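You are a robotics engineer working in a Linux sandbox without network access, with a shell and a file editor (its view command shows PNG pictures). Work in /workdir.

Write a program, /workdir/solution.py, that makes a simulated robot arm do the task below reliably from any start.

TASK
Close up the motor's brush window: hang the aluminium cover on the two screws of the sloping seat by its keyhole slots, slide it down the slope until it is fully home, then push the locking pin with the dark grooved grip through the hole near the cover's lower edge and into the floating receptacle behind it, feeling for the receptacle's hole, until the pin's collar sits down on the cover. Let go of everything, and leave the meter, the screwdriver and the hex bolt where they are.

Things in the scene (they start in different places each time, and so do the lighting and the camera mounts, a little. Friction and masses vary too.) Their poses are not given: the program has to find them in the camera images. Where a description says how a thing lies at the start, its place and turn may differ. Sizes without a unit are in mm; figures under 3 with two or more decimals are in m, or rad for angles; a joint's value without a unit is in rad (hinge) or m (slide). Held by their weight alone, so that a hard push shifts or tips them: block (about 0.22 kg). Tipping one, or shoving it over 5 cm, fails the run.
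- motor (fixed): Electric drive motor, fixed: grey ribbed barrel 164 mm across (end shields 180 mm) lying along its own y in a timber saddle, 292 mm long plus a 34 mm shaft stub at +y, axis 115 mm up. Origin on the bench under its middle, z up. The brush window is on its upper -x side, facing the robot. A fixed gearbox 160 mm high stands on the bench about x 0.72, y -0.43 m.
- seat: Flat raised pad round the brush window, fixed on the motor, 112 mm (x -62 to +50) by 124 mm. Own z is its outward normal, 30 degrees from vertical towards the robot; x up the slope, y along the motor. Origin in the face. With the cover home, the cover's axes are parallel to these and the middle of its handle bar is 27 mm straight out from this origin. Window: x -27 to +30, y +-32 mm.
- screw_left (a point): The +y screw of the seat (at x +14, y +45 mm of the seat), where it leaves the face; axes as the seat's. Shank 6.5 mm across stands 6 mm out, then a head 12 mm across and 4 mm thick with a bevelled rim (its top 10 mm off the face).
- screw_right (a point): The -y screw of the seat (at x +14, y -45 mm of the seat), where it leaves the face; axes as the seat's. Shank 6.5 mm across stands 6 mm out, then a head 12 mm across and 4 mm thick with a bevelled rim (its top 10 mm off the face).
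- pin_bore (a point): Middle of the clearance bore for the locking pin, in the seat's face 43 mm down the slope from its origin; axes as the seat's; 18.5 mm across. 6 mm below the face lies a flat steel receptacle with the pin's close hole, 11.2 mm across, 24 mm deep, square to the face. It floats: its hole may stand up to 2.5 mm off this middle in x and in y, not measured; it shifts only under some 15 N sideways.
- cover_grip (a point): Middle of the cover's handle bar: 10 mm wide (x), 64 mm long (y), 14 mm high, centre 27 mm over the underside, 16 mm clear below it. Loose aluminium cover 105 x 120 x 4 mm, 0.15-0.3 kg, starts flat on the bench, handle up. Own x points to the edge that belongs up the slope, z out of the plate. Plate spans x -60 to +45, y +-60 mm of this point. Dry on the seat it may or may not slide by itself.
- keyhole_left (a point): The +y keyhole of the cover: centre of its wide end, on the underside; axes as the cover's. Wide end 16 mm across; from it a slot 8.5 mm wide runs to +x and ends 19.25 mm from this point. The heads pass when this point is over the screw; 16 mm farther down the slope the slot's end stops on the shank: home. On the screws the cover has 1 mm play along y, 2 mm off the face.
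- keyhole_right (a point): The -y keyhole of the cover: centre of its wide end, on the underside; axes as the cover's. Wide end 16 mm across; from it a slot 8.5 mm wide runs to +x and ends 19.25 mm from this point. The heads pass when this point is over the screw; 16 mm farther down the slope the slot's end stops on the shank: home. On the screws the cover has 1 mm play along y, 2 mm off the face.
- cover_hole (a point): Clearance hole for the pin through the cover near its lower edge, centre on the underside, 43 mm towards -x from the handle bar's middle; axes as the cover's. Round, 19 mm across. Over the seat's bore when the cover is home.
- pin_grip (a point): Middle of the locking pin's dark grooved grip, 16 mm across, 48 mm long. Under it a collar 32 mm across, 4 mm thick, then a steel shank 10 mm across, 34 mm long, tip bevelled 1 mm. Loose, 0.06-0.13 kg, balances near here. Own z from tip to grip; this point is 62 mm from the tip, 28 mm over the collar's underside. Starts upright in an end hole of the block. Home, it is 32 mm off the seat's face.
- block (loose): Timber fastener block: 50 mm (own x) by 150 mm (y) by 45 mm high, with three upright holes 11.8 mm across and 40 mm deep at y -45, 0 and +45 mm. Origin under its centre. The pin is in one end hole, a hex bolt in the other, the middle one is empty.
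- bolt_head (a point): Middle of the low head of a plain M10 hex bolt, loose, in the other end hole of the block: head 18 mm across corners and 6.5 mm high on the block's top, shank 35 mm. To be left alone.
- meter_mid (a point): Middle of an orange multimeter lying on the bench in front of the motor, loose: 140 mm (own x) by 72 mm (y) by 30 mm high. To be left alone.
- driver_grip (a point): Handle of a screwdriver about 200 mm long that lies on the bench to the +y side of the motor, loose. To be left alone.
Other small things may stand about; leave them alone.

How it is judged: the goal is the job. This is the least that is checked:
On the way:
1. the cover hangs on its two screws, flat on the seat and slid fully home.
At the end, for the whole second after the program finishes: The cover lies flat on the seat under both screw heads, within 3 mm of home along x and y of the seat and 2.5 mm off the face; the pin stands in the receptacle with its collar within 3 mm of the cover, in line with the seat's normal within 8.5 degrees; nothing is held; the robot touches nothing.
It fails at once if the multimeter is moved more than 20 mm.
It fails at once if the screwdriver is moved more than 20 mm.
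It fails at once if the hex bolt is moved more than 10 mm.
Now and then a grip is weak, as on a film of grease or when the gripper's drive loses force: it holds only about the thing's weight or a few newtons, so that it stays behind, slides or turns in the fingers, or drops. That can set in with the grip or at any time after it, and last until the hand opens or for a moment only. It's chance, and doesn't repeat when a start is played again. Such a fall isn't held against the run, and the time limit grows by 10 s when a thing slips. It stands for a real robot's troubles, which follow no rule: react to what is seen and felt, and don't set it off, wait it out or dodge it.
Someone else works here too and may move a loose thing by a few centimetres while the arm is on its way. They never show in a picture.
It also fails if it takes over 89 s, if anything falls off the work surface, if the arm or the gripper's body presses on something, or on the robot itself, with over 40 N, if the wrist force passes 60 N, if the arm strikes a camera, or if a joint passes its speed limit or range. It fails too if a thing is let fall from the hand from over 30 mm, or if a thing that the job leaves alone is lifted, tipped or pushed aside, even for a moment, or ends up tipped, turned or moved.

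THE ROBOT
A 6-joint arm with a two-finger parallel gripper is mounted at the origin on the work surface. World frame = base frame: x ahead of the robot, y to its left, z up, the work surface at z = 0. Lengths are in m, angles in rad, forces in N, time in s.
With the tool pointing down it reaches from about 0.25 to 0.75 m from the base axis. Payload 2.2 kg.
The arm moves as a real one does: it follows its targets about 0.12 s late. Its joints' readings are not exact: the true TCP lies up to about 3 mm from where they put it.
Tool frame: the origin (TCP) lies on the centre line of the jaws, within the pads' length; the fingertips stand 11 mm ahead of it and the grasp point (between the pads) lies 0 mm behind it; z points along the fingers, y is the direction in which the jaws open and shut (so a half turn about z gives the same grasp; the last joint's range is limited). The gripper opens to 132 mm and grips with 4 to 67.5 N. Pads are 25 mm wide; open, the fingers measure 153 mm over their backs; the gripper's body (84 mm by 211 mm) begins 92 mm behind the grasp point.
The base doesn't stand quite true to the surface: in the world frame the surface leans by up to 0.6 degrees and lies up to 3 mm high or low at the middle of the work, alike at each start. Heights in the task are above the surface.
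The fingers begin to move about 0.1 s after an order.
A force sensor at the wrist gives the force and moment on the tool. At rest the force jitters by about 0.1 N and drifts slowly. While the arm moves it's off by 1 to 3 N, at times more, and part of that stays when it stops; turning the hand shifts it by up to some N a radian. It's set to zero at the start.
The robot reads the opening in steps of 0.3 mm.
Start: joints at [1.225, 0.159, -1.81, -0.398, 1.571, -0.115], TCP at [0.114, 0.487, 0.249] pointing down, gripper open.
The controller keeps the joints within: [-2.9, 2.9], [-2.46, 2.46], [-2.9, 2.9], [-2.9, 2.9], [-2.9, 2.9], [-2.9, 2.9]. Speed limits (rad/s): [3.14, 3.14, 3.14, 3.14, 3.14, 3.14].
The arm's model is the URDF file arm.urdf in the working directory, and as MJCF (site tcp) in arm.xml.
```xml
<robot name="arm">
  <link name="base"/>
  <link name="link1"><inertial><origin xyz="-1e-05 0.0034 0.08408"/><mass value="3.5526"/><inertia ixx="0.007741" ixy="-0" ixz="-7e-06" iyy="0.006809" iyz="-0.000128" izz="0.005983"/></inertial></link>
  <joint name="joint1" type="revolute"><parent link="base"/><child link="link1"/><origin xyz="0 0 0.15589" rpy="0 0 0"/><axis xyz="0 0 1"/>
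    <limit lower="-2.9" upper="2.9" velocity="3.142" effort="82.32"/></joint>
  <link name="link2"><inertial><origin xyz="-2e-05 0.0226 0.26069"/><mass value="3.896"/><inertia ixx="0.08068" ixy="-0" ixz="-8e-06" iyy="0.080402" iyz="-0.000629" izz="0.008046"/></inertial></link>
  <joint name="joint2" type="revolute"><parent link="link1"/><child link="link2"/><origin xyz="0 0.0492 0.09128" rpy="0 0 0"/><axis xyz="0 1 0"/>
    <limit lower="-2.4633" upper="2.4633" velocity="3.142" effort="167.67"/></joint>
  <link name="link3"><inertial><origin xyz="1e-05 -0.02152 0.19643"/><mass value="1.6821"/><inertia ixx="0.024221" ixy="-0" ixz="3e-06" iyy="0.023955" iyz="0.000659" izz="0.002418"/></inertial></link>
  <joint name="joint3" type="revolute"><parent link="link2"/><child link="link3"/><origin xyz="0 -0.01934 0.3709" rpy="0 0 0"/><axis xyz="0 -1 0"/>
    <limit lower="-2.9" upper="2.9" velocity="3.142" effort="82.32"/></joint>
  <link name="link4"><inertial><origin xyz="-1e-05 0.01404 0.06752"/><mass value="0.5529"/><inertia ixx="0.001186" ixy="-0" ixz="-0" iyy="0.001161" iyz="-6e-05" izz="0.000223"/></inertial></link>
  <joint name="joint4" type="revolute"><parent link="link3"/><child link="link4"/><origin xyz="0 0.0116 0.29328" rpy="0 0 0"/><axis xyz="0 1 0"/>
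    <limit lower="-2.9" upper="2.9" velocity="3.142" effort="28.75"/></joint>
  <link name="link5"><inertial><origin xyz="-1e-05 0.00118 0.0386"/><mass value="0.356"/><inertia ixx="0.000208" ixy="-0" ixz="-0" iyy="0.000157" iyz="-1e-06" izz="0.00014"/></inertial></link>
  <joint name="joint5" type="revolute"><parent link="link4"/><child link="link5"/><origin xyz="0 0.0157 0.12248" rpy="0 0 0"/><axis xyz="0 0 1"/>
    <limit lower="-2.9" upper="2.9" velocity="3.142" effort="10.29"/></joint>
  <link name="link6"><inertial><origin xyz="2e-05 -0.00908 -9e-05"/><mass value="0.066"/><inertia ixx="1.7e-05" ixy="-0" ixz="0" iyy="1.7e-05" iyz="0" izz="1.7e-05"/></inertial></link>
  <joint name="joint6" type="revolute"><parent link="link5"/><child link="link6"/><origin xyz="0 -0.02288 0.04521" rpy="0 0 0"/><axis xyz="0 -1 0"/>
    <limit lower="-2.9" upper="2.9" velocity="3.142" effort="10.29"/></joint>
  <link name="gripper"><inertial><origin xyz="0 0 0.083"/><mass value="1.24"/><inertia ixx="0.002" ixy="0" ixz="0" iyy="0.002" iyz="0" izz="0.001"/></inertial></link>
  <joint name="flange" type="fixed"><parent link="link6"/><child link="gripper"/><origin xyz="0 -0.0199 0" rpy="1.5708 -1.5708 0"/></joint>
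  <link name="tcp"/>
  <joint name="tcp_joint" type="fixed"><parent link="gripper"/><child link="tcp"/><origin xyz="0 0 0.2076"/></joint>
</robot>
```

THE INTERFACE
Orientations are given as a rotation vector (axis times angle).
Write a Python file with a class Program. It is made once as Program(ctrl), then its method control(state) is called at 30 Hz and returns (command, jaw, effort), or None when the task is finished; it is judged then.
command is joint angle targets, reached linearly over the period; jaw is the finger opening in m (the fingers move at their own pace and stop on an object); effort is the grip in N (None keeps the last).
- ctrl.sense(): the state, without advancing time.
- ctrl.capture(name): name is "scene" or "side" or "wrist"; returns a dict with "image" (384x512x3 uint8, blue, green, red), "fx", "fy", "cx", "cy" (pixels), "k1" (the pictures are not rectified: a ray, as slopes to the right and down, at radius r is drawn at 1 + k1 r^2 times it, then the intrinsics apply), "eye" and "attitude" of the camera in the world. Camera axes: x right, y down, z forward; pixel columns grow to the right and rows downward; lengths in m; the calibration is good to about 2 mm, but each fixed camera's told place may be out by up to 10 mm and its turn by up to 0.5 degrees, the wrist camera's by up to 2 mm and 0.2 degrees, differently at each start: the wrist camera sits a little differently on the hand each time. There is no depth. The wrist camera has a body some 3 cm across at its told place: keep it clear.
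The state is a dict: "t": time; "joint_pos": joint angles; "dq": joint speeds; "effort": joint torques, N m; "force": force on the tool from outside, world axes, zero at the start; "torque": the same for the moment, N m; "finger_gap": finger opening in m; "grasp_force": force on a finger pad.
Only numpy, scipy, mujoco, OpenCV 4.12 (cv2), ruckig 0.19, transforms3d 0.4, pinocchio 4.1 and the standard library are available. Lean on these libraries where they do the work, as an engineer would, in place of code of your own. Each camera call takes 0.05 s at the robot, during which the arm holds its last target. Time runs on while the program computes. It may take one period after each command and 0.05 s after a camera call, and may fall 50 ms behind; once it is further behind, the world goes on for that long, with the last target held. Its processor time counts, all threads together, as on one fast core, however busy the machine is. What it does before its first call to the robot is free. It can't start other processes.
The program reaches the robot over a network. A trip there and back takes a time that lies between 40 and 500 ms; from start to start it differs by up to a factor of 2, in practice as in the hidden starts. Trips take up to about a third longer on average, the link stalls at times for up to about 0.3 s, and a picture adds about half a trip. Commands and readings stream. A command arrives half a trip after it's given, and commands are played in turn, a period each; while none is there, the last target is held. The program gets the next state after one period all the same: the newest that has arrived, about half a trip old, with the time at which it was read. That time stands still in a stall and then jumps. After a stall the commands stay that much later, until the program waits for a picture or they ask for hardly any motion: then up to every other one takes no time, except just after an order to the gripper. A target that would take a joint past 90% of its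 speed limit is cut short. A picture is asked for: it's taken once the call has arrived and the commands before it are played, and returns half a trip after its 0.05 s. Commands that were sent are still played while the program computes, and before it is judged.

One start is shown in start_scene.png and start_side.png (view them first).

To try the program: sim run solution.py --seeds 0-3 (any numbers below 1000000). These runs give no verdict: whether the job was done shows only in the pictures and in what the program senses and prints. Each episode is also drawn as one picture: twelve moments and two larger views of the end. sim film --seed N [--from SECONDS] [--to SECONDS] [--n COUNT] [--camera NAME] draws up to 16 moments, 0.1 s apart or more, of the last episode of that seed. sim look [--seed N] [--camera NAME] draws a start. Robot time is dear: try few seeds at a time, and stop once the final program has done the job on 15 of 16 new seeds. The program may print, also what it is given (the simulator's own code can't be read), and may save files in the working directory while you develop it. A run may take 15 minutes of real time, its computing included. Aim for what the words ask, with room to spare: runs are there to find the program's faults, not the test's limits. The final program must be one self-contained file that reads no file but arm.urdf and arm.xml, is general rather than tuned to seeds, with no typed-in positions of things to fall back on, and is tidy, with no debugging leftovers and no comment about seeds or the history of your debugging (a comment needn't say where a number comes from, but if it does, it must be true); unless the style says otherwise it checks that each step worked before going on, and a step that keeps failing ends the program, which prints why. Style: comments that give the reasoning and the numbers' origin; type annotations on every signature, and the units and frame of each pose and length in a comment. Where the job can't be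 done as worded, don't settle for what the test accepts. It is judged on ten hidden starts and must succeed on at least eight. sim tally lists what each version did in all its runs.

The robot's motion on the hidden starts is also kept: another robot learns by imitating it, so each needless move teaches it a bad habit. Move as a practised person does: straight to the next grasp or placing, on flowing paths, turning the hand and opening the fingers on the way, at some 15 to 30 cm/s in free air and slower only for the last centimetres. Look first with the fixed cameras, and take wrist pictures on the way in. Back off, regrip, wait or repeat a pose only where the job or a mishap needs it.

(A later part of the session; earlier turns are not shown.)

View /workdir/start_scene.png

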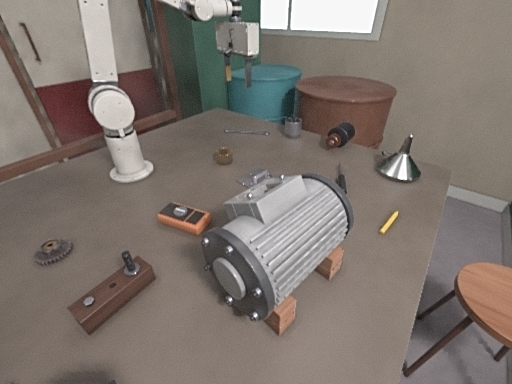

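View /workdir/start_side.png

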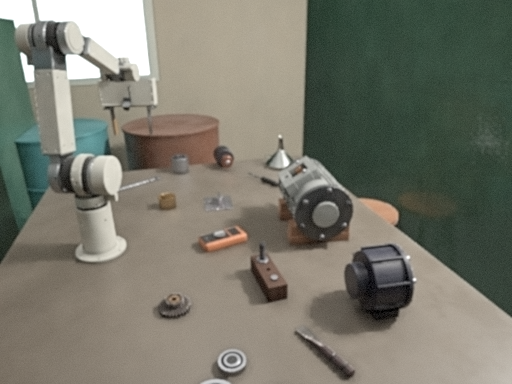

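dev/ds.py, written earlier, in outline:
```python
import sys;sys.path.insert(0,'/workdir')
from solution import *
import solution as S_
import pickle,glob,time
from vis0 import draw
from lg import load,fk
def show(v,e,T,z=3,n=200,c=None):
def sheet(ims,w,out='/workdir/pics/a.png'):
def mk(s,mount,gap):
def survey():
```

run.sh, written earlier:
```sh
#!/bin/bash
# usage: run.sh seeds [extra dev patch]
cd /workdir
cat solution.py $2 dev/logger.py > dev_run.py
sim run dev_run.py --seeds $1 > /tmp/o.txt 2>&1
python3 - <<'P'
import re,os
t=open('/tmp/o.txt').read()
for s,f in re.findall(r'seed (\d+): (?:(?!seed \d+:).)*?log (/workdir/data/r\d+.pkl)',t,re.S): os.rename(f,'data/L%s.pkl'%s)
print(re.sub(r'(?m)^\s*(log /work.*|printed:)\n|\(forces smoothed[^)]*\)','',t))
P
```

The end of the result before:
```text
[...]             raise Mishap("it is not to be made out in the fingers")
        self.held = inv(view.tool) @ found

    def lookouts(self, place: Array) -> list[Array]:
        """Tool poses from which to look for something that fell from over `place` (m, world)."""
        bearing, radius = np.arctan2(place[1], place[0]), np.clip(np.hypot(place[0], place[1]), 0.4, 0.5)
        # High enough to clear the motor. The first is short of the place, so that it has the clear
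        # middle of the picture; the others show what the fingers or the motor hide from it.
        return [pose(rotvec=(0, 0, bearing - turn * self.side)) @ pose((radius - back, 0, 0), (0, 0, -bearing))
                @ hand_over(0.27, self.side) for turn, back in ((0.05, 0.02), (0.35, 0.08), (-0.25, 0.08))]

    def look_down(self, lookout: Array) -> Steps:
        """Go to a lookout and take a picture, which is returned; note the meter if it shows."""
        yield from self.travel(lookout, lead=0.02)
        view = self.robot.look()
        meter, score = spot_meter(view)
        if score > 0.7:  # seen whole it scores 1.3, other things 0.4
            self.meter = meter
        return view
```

```bash
cd /workdir && sed -i 's/COVER_BAR/BAR_WIDTH/g' solution.py && cat dev/spy.py - > dev/spyw.py <<'E'
_ct=Program.control
def _control(s,st):
    r=_ct(s,st)
    if r is None: return r
    if s.robot.holding and s.load is PIN_POINTS and not hasattr(s,'_w'): s._w=True
    if getattr(s,'_w',False) and r[1]>0: s._w=False
    return (r[0],r[1],4.0) if getattr(s,'_w',False) else r
Program.control=_control
E
dev/run.sh 36 dev/spyw.py
cat > dev/lint.py <<'E'
import ast,re,collections
src=open('/workdir/solution.py').read();t=ast.parse(src)
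for i,l in enumerate(src.split('\n'),1):
    if len(l)>120 or l!=l.rstrip(): print('line',i,len(l))
names=collections.Counter(re.findall(r'[A-Za-z_]\w*',src))
for n in ast.walk(t):
    if isinstance(n,ast.FunctionDef):
        if n.returns is None or any(a.annotation is None and a.arg!='self' for a in n.args.args+([n.args.vararg] if n.args.vararg else [])): print('annot',n.name)
        if names[n.name]<2: print('unused',n.name)
        if not ast.get_docstring(n): print('nodoc',n.name,end='; ')
        st={x.id for x in ast.walk(n) if isinstance(x,ast.Name) and isinstance(x.ctx,ast.Store)};ld={x.id for x in ast.walk(n) if isinstance(x,ast.Name) and isinstance(x.ctx,ast.Load)}
        if st-ld-{'_'}: print('unusedvar',n.name,st-ld-{'_'})
    if isinstance(n,ast.Name) and isinstance(n.ctx,ast.Store) and names[n.id]<2: print('once',n.id)
    if isinstance(n,ast.Attribute) and isinstance(n.ctx,ast.Store) and names[n.attr]<2: print('once attr',n.attr)
E
python3 dev/lint.py; sed -n 1110,1450p solution.py
```

```bash
cd /workdir/dev && cat > t23.py <<'E'
from ds import *
r=[]
for f in sorted(glob.glob('../data/L[0-9]*.pkl')):
    s=f[9:-4];v=View(next(e[2] for e in load(s) if e[0]=='cap' and e[1]=='scene'));r.append(round(spot_motor(v)[1],2))
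print(sorted(r))
E
OPENBLAS_NUM_THREADS=1 python3 t23.py
```

```text
seed 36: ran (28.67 s, 0.29 s of it while the program computed)
  peaks : {'wrist_N': 16.18, 'joint_speed': 0.39}
    17.4 s, pin: the pads' force fell away; gripping it afresh
    Done: the cover is home and the pin is seated.
    @4.2 cover 413.5 -304.6 1.4 [0.97] | @5.2 cover 413.9 -305.0 1.3 [0.96] | held 0.2 0.1 23.6 t-0.1 [0.91] | rec 1.0 -1.2 m0.76 | @8.1 seat z210.0 [0.83] | @11.2 press h-0.5 xy 16.6 0.3 F -1.0 0.4 5.0 | @12.6 slid 0.5 0.5 0.4 F 6.5 0.2 -1.3 | held 0.3 0.1 23.5 t-0.1 [0.97] | home 0.5 0.6 1.2 | @15.1 pin 417.8 287.5 45.7 [0.83 0.80 0.89] | @16.3 pin 418.1 287.7 45.6 [0.92 0.87 0.94] | held -0.2 -0.2 30.1 t0.1 [0.69] | @26.0 press h3.0 xy 1.9 0.1 F -3.4 -0.0 14.5 | final True -2.2 0.2 3.9 lean 0.6 -5.7 [0.73 0.80] []
seed 36 drawn, picture: /workdir/pics/film_69_36.png
1 run

nodoc inv; nodoc __init__; nodoc placed; nodoc pixels; nodoc body; nodoc whole; nodoc score; nodoc score; nodoc at_depth; nodoc __init__; nodoc forward; nodoc __init__; nodoc update; nodoc holding; nodoc tare; nodoc wait; nodoc __init__; nodoc control; nodoc motor; nodoc run; nodoc pick_cover; nodoc hang_cover; nodoc pick_pin; nodoc insert_pin; nodoc slid; nodoc turned; nodoc best; once attr current_position
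once attr current_velocity
once attr target_position
once attr target_velocity
once attr max_velocity
once attr max_acceleration
once attr max_jerk
        return view

    def on_bench(self, level: Array) -> Array:
        """A level pose, raised or lowered to the bench."""
        return pose((0, 0, (0.0 if self.free_place is None else self.free_place[2, 3]) - level[2, 3])) @ level

    # ---- the cover

    def measure_cover(self, view: View) -> Array:
        """Find the cover near where it is thought to lie; returns its pose."""
        cover, share = locate(view, COVER_EDGES, self.cover, 0.055, span(18, 6), RESTING)
        if share < 0.8:  # the fixed camera can't tell its quarter turns apart
            cover, share = max((cover, share), locate(view, COVER_EDGES, self.cover, 0.055, span(180, 6), RESTING),
                               key=lambda found: found[1])
        if share < SURE:
            raise Mishap("the wrist camera does not find it")
        self.cover = cover
        if self.free_place is None:
            self.free_place = pose(cover[:3, 3])
        return cover

    def pick_cover(self) -> Steps:
        yield from self.take(self.cover, self.measure_cover, 0.018, COVER_PLATE)
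        # If it fell onto its screws it is caught under their heads, and must not be lifted.
        offset = inv(self.seat) @ self.cover
        self.on_screws = (outside(offset[:3, 3], (-4, -4, -5), (20, 4, 5)) < 0
                          and np.linalg.norm(turn_of(offset)) < 0.08)

    def look_at_seat(self) -> Steps:
        """Carry the cover to just short of the seat; measure it, the seat and the receptacle there."""
        robot = self.robot
        # The camera is then within 3 degrees of the bore's axis, and looks past the cover's edge.
        eye = pose((-33 * MM, -20 * MM * self.side, 0)) @ hand_over(0.1, self.side)
        yield from self.travel(self.seat @ eye @ pose((*-robot.mount[:2, 3], 0)), lead=0.015)
        view = robot.look()
        self.measure_held(view, lambda _: COVER_EDGES, (0.003, 0.002, 0.002, 0.004, 0.006, 0.01))
        self.centre_line = apply(self.held, (0, 0, COVER_HOLD))[1]
        view.hide(apply(view.tool @ self.held, COVER_PLATE))
        guess = self.on_bench(self.motor) @ SEAT_ON_MOTOR
        seat, share = locate(view, SEAT_EDGES, guess, 0.035, span(6, 3), RESTING, levelled(guess))
        if share < SURE:
            raise Mishap("the wrist camera does not find the seat")
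        offset, match = find_receptacle(view, seat)
        self.seat = seat
        self.receptacle = seat @ pose(BORE + (*offset, 0) if match > 0.5 else BORE)

    def sight_held_cover(self) -> Array:
        """Update the pose in the hand of the cover on the seat from a new picture; returns its pose."""
        view = self.robot.look()
        self.measure_held(view, lambda _: COVER_EDGES, (0.002, 0.001, 0.002, 0.006, 0.01, 0.01))
        return view.tool @ self.held

    def land_cover(self) -> Steps:
        """Lower the cover onto the seat with the keyholes' wide ends over the screws."""
        robot = self.robot
        goal = self.seat @ pose((KEYHOLE_RUN, 0, 22 * MM)) @ inv(self.held)
        yield from robot.follow(robot.path(goal, [apply(goal, (0, 0, -0.04))]), end_speed=0.03)
        # Slow where it could meet the screw heads (10 mm up) and the face. It goes on to 14 mm below
        # that, for a weak grip lets the fingers slide down until their tips push on the plate.
        height = yield from robot.press(self.seat, self.held, np.array([-14, 3, 6, 13, 20]) * MM,
                                        np.array([9, 9, 13, 13, 22]) * MM, force=6.0, dwell=0.0)
        yield from robot.relax()
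        if height > 5.5 * MM:  # on the heads, unless it has slid down the fingers
            height = (inv(self.seat) @ self.sight_held_cover())[2, 3]
        if height > 5.5 * MM:
            raise Mishap(f"it landed on the screw heads, {height / MM:.0f} mm off the face")

    def lift_cover_off(self) -> Steps:
        """Raise the cover clear of the screw heads, gently, and let go if one of them has caught it."""
        robot = self.robot
        overturned = robot.target @ self.held @ pose(rotvec=(np.pi, 0, 0))  # pressing along this lifts
        height = yield from robot.press(overturned, self.held, np.array([-12, -6, 5]) * MM,
                                        np.array([25, 10, 10]) * MM, force=14.0, dwell=0.0)
        if height > -12 * MM:
            yield from robot.relax()
            yield from robot.release(OPENING)
            raise Mishap("it is caught under a screw head")

    def hang_cover(self) -> Steps:
        robot = self.robot
        if not self.grasp.final:
            self.cover = yield from self.set_down(OWN, plain_grasp(COVER_HOLD, self.side, BAR_WIDTH, OPENING))
            yield from self.pick_cover()
        if self.on_screws:
            to_go = (inv(self.seat) @ self.cover)[0, 3]
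        else:
            to_go = KEYHOLE_RUN
            if np.linalg.norm((inv(self.seat) @ robot.target @ self.held)[:3, 3]) < 0.05:  # after a failed try
                yield from self.lift_cover_off()
            yield from self.look_at_seat()
            yield from self.land_cover()
        unhooked = pose(self.seat[:3, 0] * (KEYHOLE_RUN - to_go)) @ robot.tool
        try:
            yield from self.slide_home(to_go)
            yield from robot.relax()
            self.check_home(self.sight_held_cover())
        except Mishap:
            if robot.holding:  # back from under the heads, so that it can be lifted off
                yield from robot.follow(robot.path(unhooked), 0.015)
                yield from robot.wait(0.3)
                self.on_screws = False
            raise
        yield from robot.release(OPENING)

    def slide_home(self, to_go: float) -> Steps:
        """Slide the cover down the slope, lightly pressed on, until the slots' ends stop it about `to_go` (m) on."""
        robot, to_seat = self.robot, inv(self.seat)
        trail = [(to_seat @ robot.tool)[0, 3]]
        for _ in range(round(5 / PERIOD)):
            felt = robot.force @ self.seat[:3, :3]
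            if not robot.stalled:
                trail.append((to_seat @ robot.tool)[0, 3])
            left = to_go - (trail[0] - trail[-1])
            # The heads leave 2 mm of play in where the slide starts, and the arm gives a little more.
            if left < 4 * MM and felt[0] > 6 and np.ptp(trail[-4:]) < 0.5 * MM:
                return
            if left < -6 * MM:
                raise Mishap("no screws stopped its slide")
            speed = np.interp(left, (4 * MM, 11 * MM), (8 * MM, 18 * MM)) * np.clip((22 - felt[0]) / 14, 0, 1)
            lift = np.clip((felt[2] - 5) * 0.5 * MM, -4 * MM, 5 * MM)
            yield from robot.nudge(self.seat, np.array([-speed, give(felt[1]), lift]))
        raise Mishap(f"it stuck after sliding {(trail[0] - trail[-1]) / MM:.0f} mm")

    def check_home(self, cover: Array) -> None:
        """Make sure that the cover, seen at `cover`, is home."""
        self.cover, error = cover, inv(self.seat) @ cover
        if np.any(np.abs(error[:3, 3]) > np.array([2.8, 2.8, 6]) * MM) or np.linalg.norm(turn_of(error)) > 0.06:
            raise Mishap(f"it is seen {np.round(error[:3, 3] / MM, 1)} mm from home")

    def seek_cover(self) -> Steps:
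        """Find the cover again: where it was, on the seat, or on the bench, perhaps leaning on something."""
        robot = self.robot
        yield from robot.release(max(OPENING, self.grasp.opening))
        view, on_seat = robot.look(), self.seat @ pose((0, 0, 4 * MM))
        cover = self.recognise_cover(view, self.cover)
        if cover is None:
            cover = self.recognise_cover(view, on_seat)
        for lookout in self.lookouts(robot.last_had):
            if cover is None:
                view = yield from self.look_down(lookout)
                cover = self.recognise_cover(view, on_seat)
            if cover is None:
                cover = self.fallen_cover(view)
        if cover is None:
            raise Mishap("the cover is nowhere to be seen lying handle up")
        self.cover, self.grasp = cover, plain_grasp(COVER_HOLD, self.side, BAR_WIDTH, OPENING)
        if cover[2, 3] < LOW:
            self.choose_grasp(cover, [self.grasp, plain_grasp(COVER_HOLD, -self.side, BAR_WIDTH, OPENING), *END_GRASPS])
        return False

    def recognise_cover(self, view: View, guess: Array) -> Array | None:
        """The cover's pose, if it is plainly seen near `guess`."""
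        cover, share = locate(view, COVER_EDGES, guess, 0.055, span(30, 6), LEANING)
        # Stricter than elsewhere: the bare seat is much like the cover, and agrees by up to 0.73.
        return cover if share > 0.8 and view.shows(apply(cover, COVER_EDGES[:, :3])).mean() > 0.5 else None

    def fallen_cover(self, view: View) -> Array | None:
        """The cover's pose, if it is seen anywhere on the bench."""
        view.hide(apply(self.motor, MOTOR_HULL))
        fits = [locate(view, COVER_EDGES, self.on_bench(spot_cover(view)[0]), 0.035, span(180, 6), RESTING)]
        level, share = fits[0]
        # An edge up on the meter or the block tilts it by 15 to 25 degrees.
        for lean, towards in grid((0.2, 0.4), np.arange(8) * np.pi / 4) if share < 0.8 else ():
            tilt = pose((0, 0, 0.06 * np.sin(lean)), lean * np.array([np.cos(towards), np.sin(towards), 0]))
            fits.append(locate(view, COVER_EDGES, level @ tilt, 0.015, span(12, 6), LEANING))
        cover, share = max(fits, key=lambda fit: fit[1])
        return cover if share > 0.6 else None

    # ---- the pin

    def standing_pin(self, block: Array) -> Array:
        """Pose of the pin in the block at `block`, turned like the motor so that the hand need not turn."""
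        return block @ PIN_ON_BLOCK @ pose(rotvec=(0, 0, turn_of(inv(block) @ self.motor)[2]))

    def fit_standing_pin(self, view: View, guess: Array) -> tuple[Array, Array, float]:
        """Poses of the block, near `guess`, and of the pin in it; and how well the pin agrees.

        The pin helps to find the block, but has 0.9 mm of play in its hole. So the block alone then
        gives the distance, and the pin alone its place.
        """
        edges = np.vstack([BLOCK_TOP, moved(PIN_ON_BLOCK, pin_edges(view, guess @ PIN_ON_BLOCK))])
        block, _ = locate(view, edges, self.on_bench(guess), 0.055, span(24, 6), RESTING, PIN_ON_BLOCK)
        block, _ = locate(view, BLOCK_TOP, self.on_bench(block), 0.0, (0,), (0.004, 0.004, 0.0015, *RESTING[3:]))
        pin = self.standing_pin(block)
        return block, *refine(view, pin_edges(view, pin), pin, (0.002, 0.002, 0.0003, 0.002, 0.002, 0.001))

    def measure_pin(self, view: View) -> Array:
        """Find the pin near where it is thought to be; returns its pose."""
        if self.pin_in_block:
            block, pin, share = self.fit_standing_pin(view, self.block)
            if share < SURE:  # perhaps it is in the other end
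                block, pin, share = self.fit_standing_pin(view, self.block @ HALF_TURN)
        else:
            block = self.block
            near = locate(view, pin_edges(view, self.pin), self.pin, 0.03, span(24, 6), RESTING, levelled(self.pin))[0]
            pin, share = max(fit_loose_pin(view, self.pin), fit_loose_pin(view, near), key=lambda fit: fit[1])
        if share < (SURE if self.pin_in_block else FAIRLY_SURE):
            raise Mishap("the wrist camera does not find it")
        self.block, self.pin = block, pin
        return pin

    def pick_pin(self) -> Steps:
        robot = self.robot
        yield from self.take(self.pin, self.measure_pin, 0.036, PIN_POINTS)
        down = robot.target
        # Gently until the 34 mm shank is out, so as not to drag the block and its bolt.
        for _ in range(TRIES):
            if (yield from robot.ease(np.array([0, 3, 12, 36]) * MM, np.array([10, 14, 45, 90]) * MM)):
                return
            print(f"{robot.state['t']:.1f} s, pin: the pads' force fell away; gripping it afresh")
            yield from robot.follow(robot.path(down), 0.04)
            yield from robot.wait(0.2)
            yield from robot.release(0.024)
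            yield from robot.grip(self.grasp.width)
        raise Mishap("the grip on it stays weak")

    def insert_pin(self) -> Steps:
        robot = self.robot
        if not self.grasp.final:
            self.pin = yield from self.set_down(PIN_LYING, LYING_GRASPS[0])
            yield from self.pick_pin()
        # The tip waits 34 mm over the cover: as far as the pin can have slid without dropping.
        above = self.receptacle @ pose((0, 0, 72 * MM))
        # With the jaws along the slope the hand clears the handle, whichever way round it is.
        self.held = min((self.held, self.held @ HALF_TURN),
                        key=lambda held: robot.strain(above @ inv(held)))
        yield from self.travel(above @ inv(self.held), lead=0.03 if self.pin_in_block else 0.0)
        self.pin_in_block = False
        view = self.sight_held_pin()
        slanted = self.held[2, 2] > -0.9
        receptacle = self.resight_receptacle(view) if slanted else self.receptacle
        for count, offset in enumerate(PROBES):
            if count == 1:  # a pin that slid down the fingers and went home feels just like one that missed
                before = self.held[:3, 3]
                self.sight_held_pin()
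                if np.linalg.norm(self.held[:3, 3] - before) > 5 * MM and (yield from self.probe(receptacle)):
                    break
            if (yield from self.probe(receptacle @ pose((*offset, 0)))):
                break
        else:
            raise Mishap("the receptacle's hole was not to be felt")
        yield from robot.relax()
        yield from robot.release(PIN_OPENING)
        yield from robot.follow(robot.path(robot.target @ pose((0, 0, -LOOK))), 0.2)
        if slanted:
            yield from self.travel(self.receptacle @ hand_over(PIN_HOLD + LOOK, self.side))
        self.pin, share, home = self.fit_pin_at_seat(robot.look())
        if not home or share < 0.4:  # it was felt to seat, and the collar is hard to tell from the cover
            raise Mishap("it is not seen seated after letting go")

    def sight_held_pin(self) -> View:
        """Update the pin's pose in the hand from a new picture, which is returned."""
        view = self.robot.look(fingers=False)  # the pin shows between them
        self.measure_held(view, lambda pin: pin_edges(view, pin, True), (0.001, 0.0004, 0.0015, 0.003, 0.006, 0.001))
        return view

    def resight_receptacle(self, view: View) -> Array:
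        """The receptacle's pose, placed afresh by the cover, for a hand that holds the pin at a slant.

        The errors of the mount and the joints cancel only while the hand is turned as it was when
        the hole was seen; otherwise they can add up to 6 mm (measured).
        """
        for hull in (*finger_hulls(PIN_GRIP), apply(self.held, PIN_POINTS)):
            view.hide(apply(view.tool, hull))
        before = self.seat @ pose((*(inv(self.seat) @ self.cover)[:2, 3], 0))
        cover, share = locate(view, COVER_EDGES, before, 0.005, (0,), (0.004, 0.004, 0.0003, 0.003, 0.003, 0.003))
        return pose(cover[:3, 3] - before[:3, 3]) @ self.receptacle if share > FAIRLY_SURE else self.receptacle

    def probe(self, spot: Array) -> Steps:
        """Push the pin along the z axis of `spot`, a pose in the seat's face; True once it is home."""
        robot = self.robot
        height = (inv(spot) @ robot.target @ self.held)[2, 3]
        goal = spot @ pose((0, 0, min(height - MM, 42 * MM))) @ inv(self.held)
        yield from robot.follow(robot.path(goal), 0.1, end_speed=0.02 if height > 50 * MM else 0.0)
        # Slow where the tip may meet the receptacle (28 mm) and the collar the cover (4 mm). It goes
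        # on below that, for a weak grip lets the fingers slide down until their tips push the collar.
        height = yield from robot.press(spot, self.held, np.array([-16, 7, 11, 22, 25, 32, 39]) * MM,
                                        np.array([6, 6, 24, 24, 7, 7, 20]) * MM, force=13.0, dwell=0.2)
        if height < 9 * MM:
            return True
        on_face = abs(height - 28 * MM) < 4 * MM
        clear = pose(spot[:3, 2] * (6 * MM if on_face else 35 * MM)) @ robot.tool
        yield from robot.relax()
        yield from robot.follow(robot.path(clear), 0.025)
        if not on_face:
            raise Mishap(f"it was stopped {height / MM - 4:.0f} mm short, so it has moved in the fingers")
        return False

    def fit_pin_at_seat(self, view: View) -> tuple[Array, float, bool]:
        """The pose of the pin in the bore that fits a picture best, the agreement, and if that is home."""
        def best(guesses: list[Array], spread: Vector) -> tuple[Array, float]:
            return max((locate(view, pin_edges(view, guess), guess, 0.0, (0,), spread) for guess in guesses),
                       key=lambda fit: fit[1])

        # Let go, it sags 5 or 6 degrees downhill in its hole (measured), pivoting near its tip.
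        home = self.receptacle @ pose((0, 0, 4 * MM))
        sagging = home @ pose((0, 0, -30 * MM), (0, -np.radians(5.5), 0)) @ pose((0, 0, 30 * MM))
        pin, share = best([home, sagging], (0.002, 0.002, 0.001, 0.03, 0.03, 0.001))
        # From the wrist's angle, each 3 mm that it stood proud would show as 1 mm along y.
        if abs((inv(home) @ pin)[1, 3]) > 3 * MM:
            share = 0.0
        if share < 0.6:
            # Stuck part of the way in, or leaning downhill in the bore with its tip on the receptacle.
            guesses = [sagging @ pose((0, 0, height * MM)) for height in (10, 20)]
            for lean, towards in grid((0.2, 0.4, 0.6), np.radians(span(40, 20))):
                tilt = lean * np.array([np.sin(towards), -np.cos(towards), 0])
                guesses.append(self.seat @ pose(BORE - (0, 0, 3 * MM), tilt) @ pose((0, 0, 33 * MM)))
            other, other_share = best(guesses, (0.002, 0.002, 0.002, 0.1, 0.1, 0.001))
            if other_share > share + 0.15:
                return other, other_share, False
        return pin, share, True

    def seek_pin(self) -> Steps:
        """Find the pin again: in the block, at the seat, or lying on the bench. True if it is home."""
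        robot = self.robot
        yield from robot.release(PIN_OPENING if robot.state["finger_gap"] < PIN_OPENING else robot.jaw)
        if np.linalg.norm(robot.last_had - self.receptacle[:3, 3]) < 0.12:
            yield from self.travel(self.receptacle @ hand_over(0.11, self.side), lead=0.03)
            pin, share, home = self.fit_pin_at_seat(robot.look())
            if share > SURE:
                self.pin, self.pin_in_block = pin, False
                self.grasp = plain_grasp(PIN_HOLD, self.side, PIN_GRIP, PIN_OPENING)
                return home
        elif self.pin_in_block and np.linalg.norm((robot.last_had - self.pin[:3, 3])[:2]) < 0.06:
            robot.jaw = OPENING
            yield from self.travel(self.pin @ self.grasp.tool @ pose((0, 0, -LOOK)))
            if self.fit_standing_pin(robot.look(), self.block)[2] > SURE:
                return False
        for lookout in self.lookouts(robot.last_had):
            view = yield from self.look_down(lookout)
            view.hide(apply(self.motor, MOTOR_HULL))
            if self.meter is not None:  # its dial and display could pass for a pin
                view.hide(apply(self.meter, METER))
            pin, share = fit_loose_pin(view, self.on_bench(OWN) @ spot_fallen_pin(view))
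            if share > FAIRLY_SURE:
                self.pin, self.pin_in_block = pin, False
                self.choose_grasp(pin, LYING_GRASPS)
                return False
        raise Mishap("the pin is nowhere to be seen")
```

```text
[0.54, 0.54, 0.55, 0.55, 0.55, 0.56, 0.56, 0.56, 0.57, 0.57, 0.57, 0.58, 0.58, 0.58, 0.59, 0.6, 0.6, 0.6, 0.6, 0.6, 0.61, 0.61, 0.61, 0.62, 0.62, 0.63, 0.63, 0.63]
```

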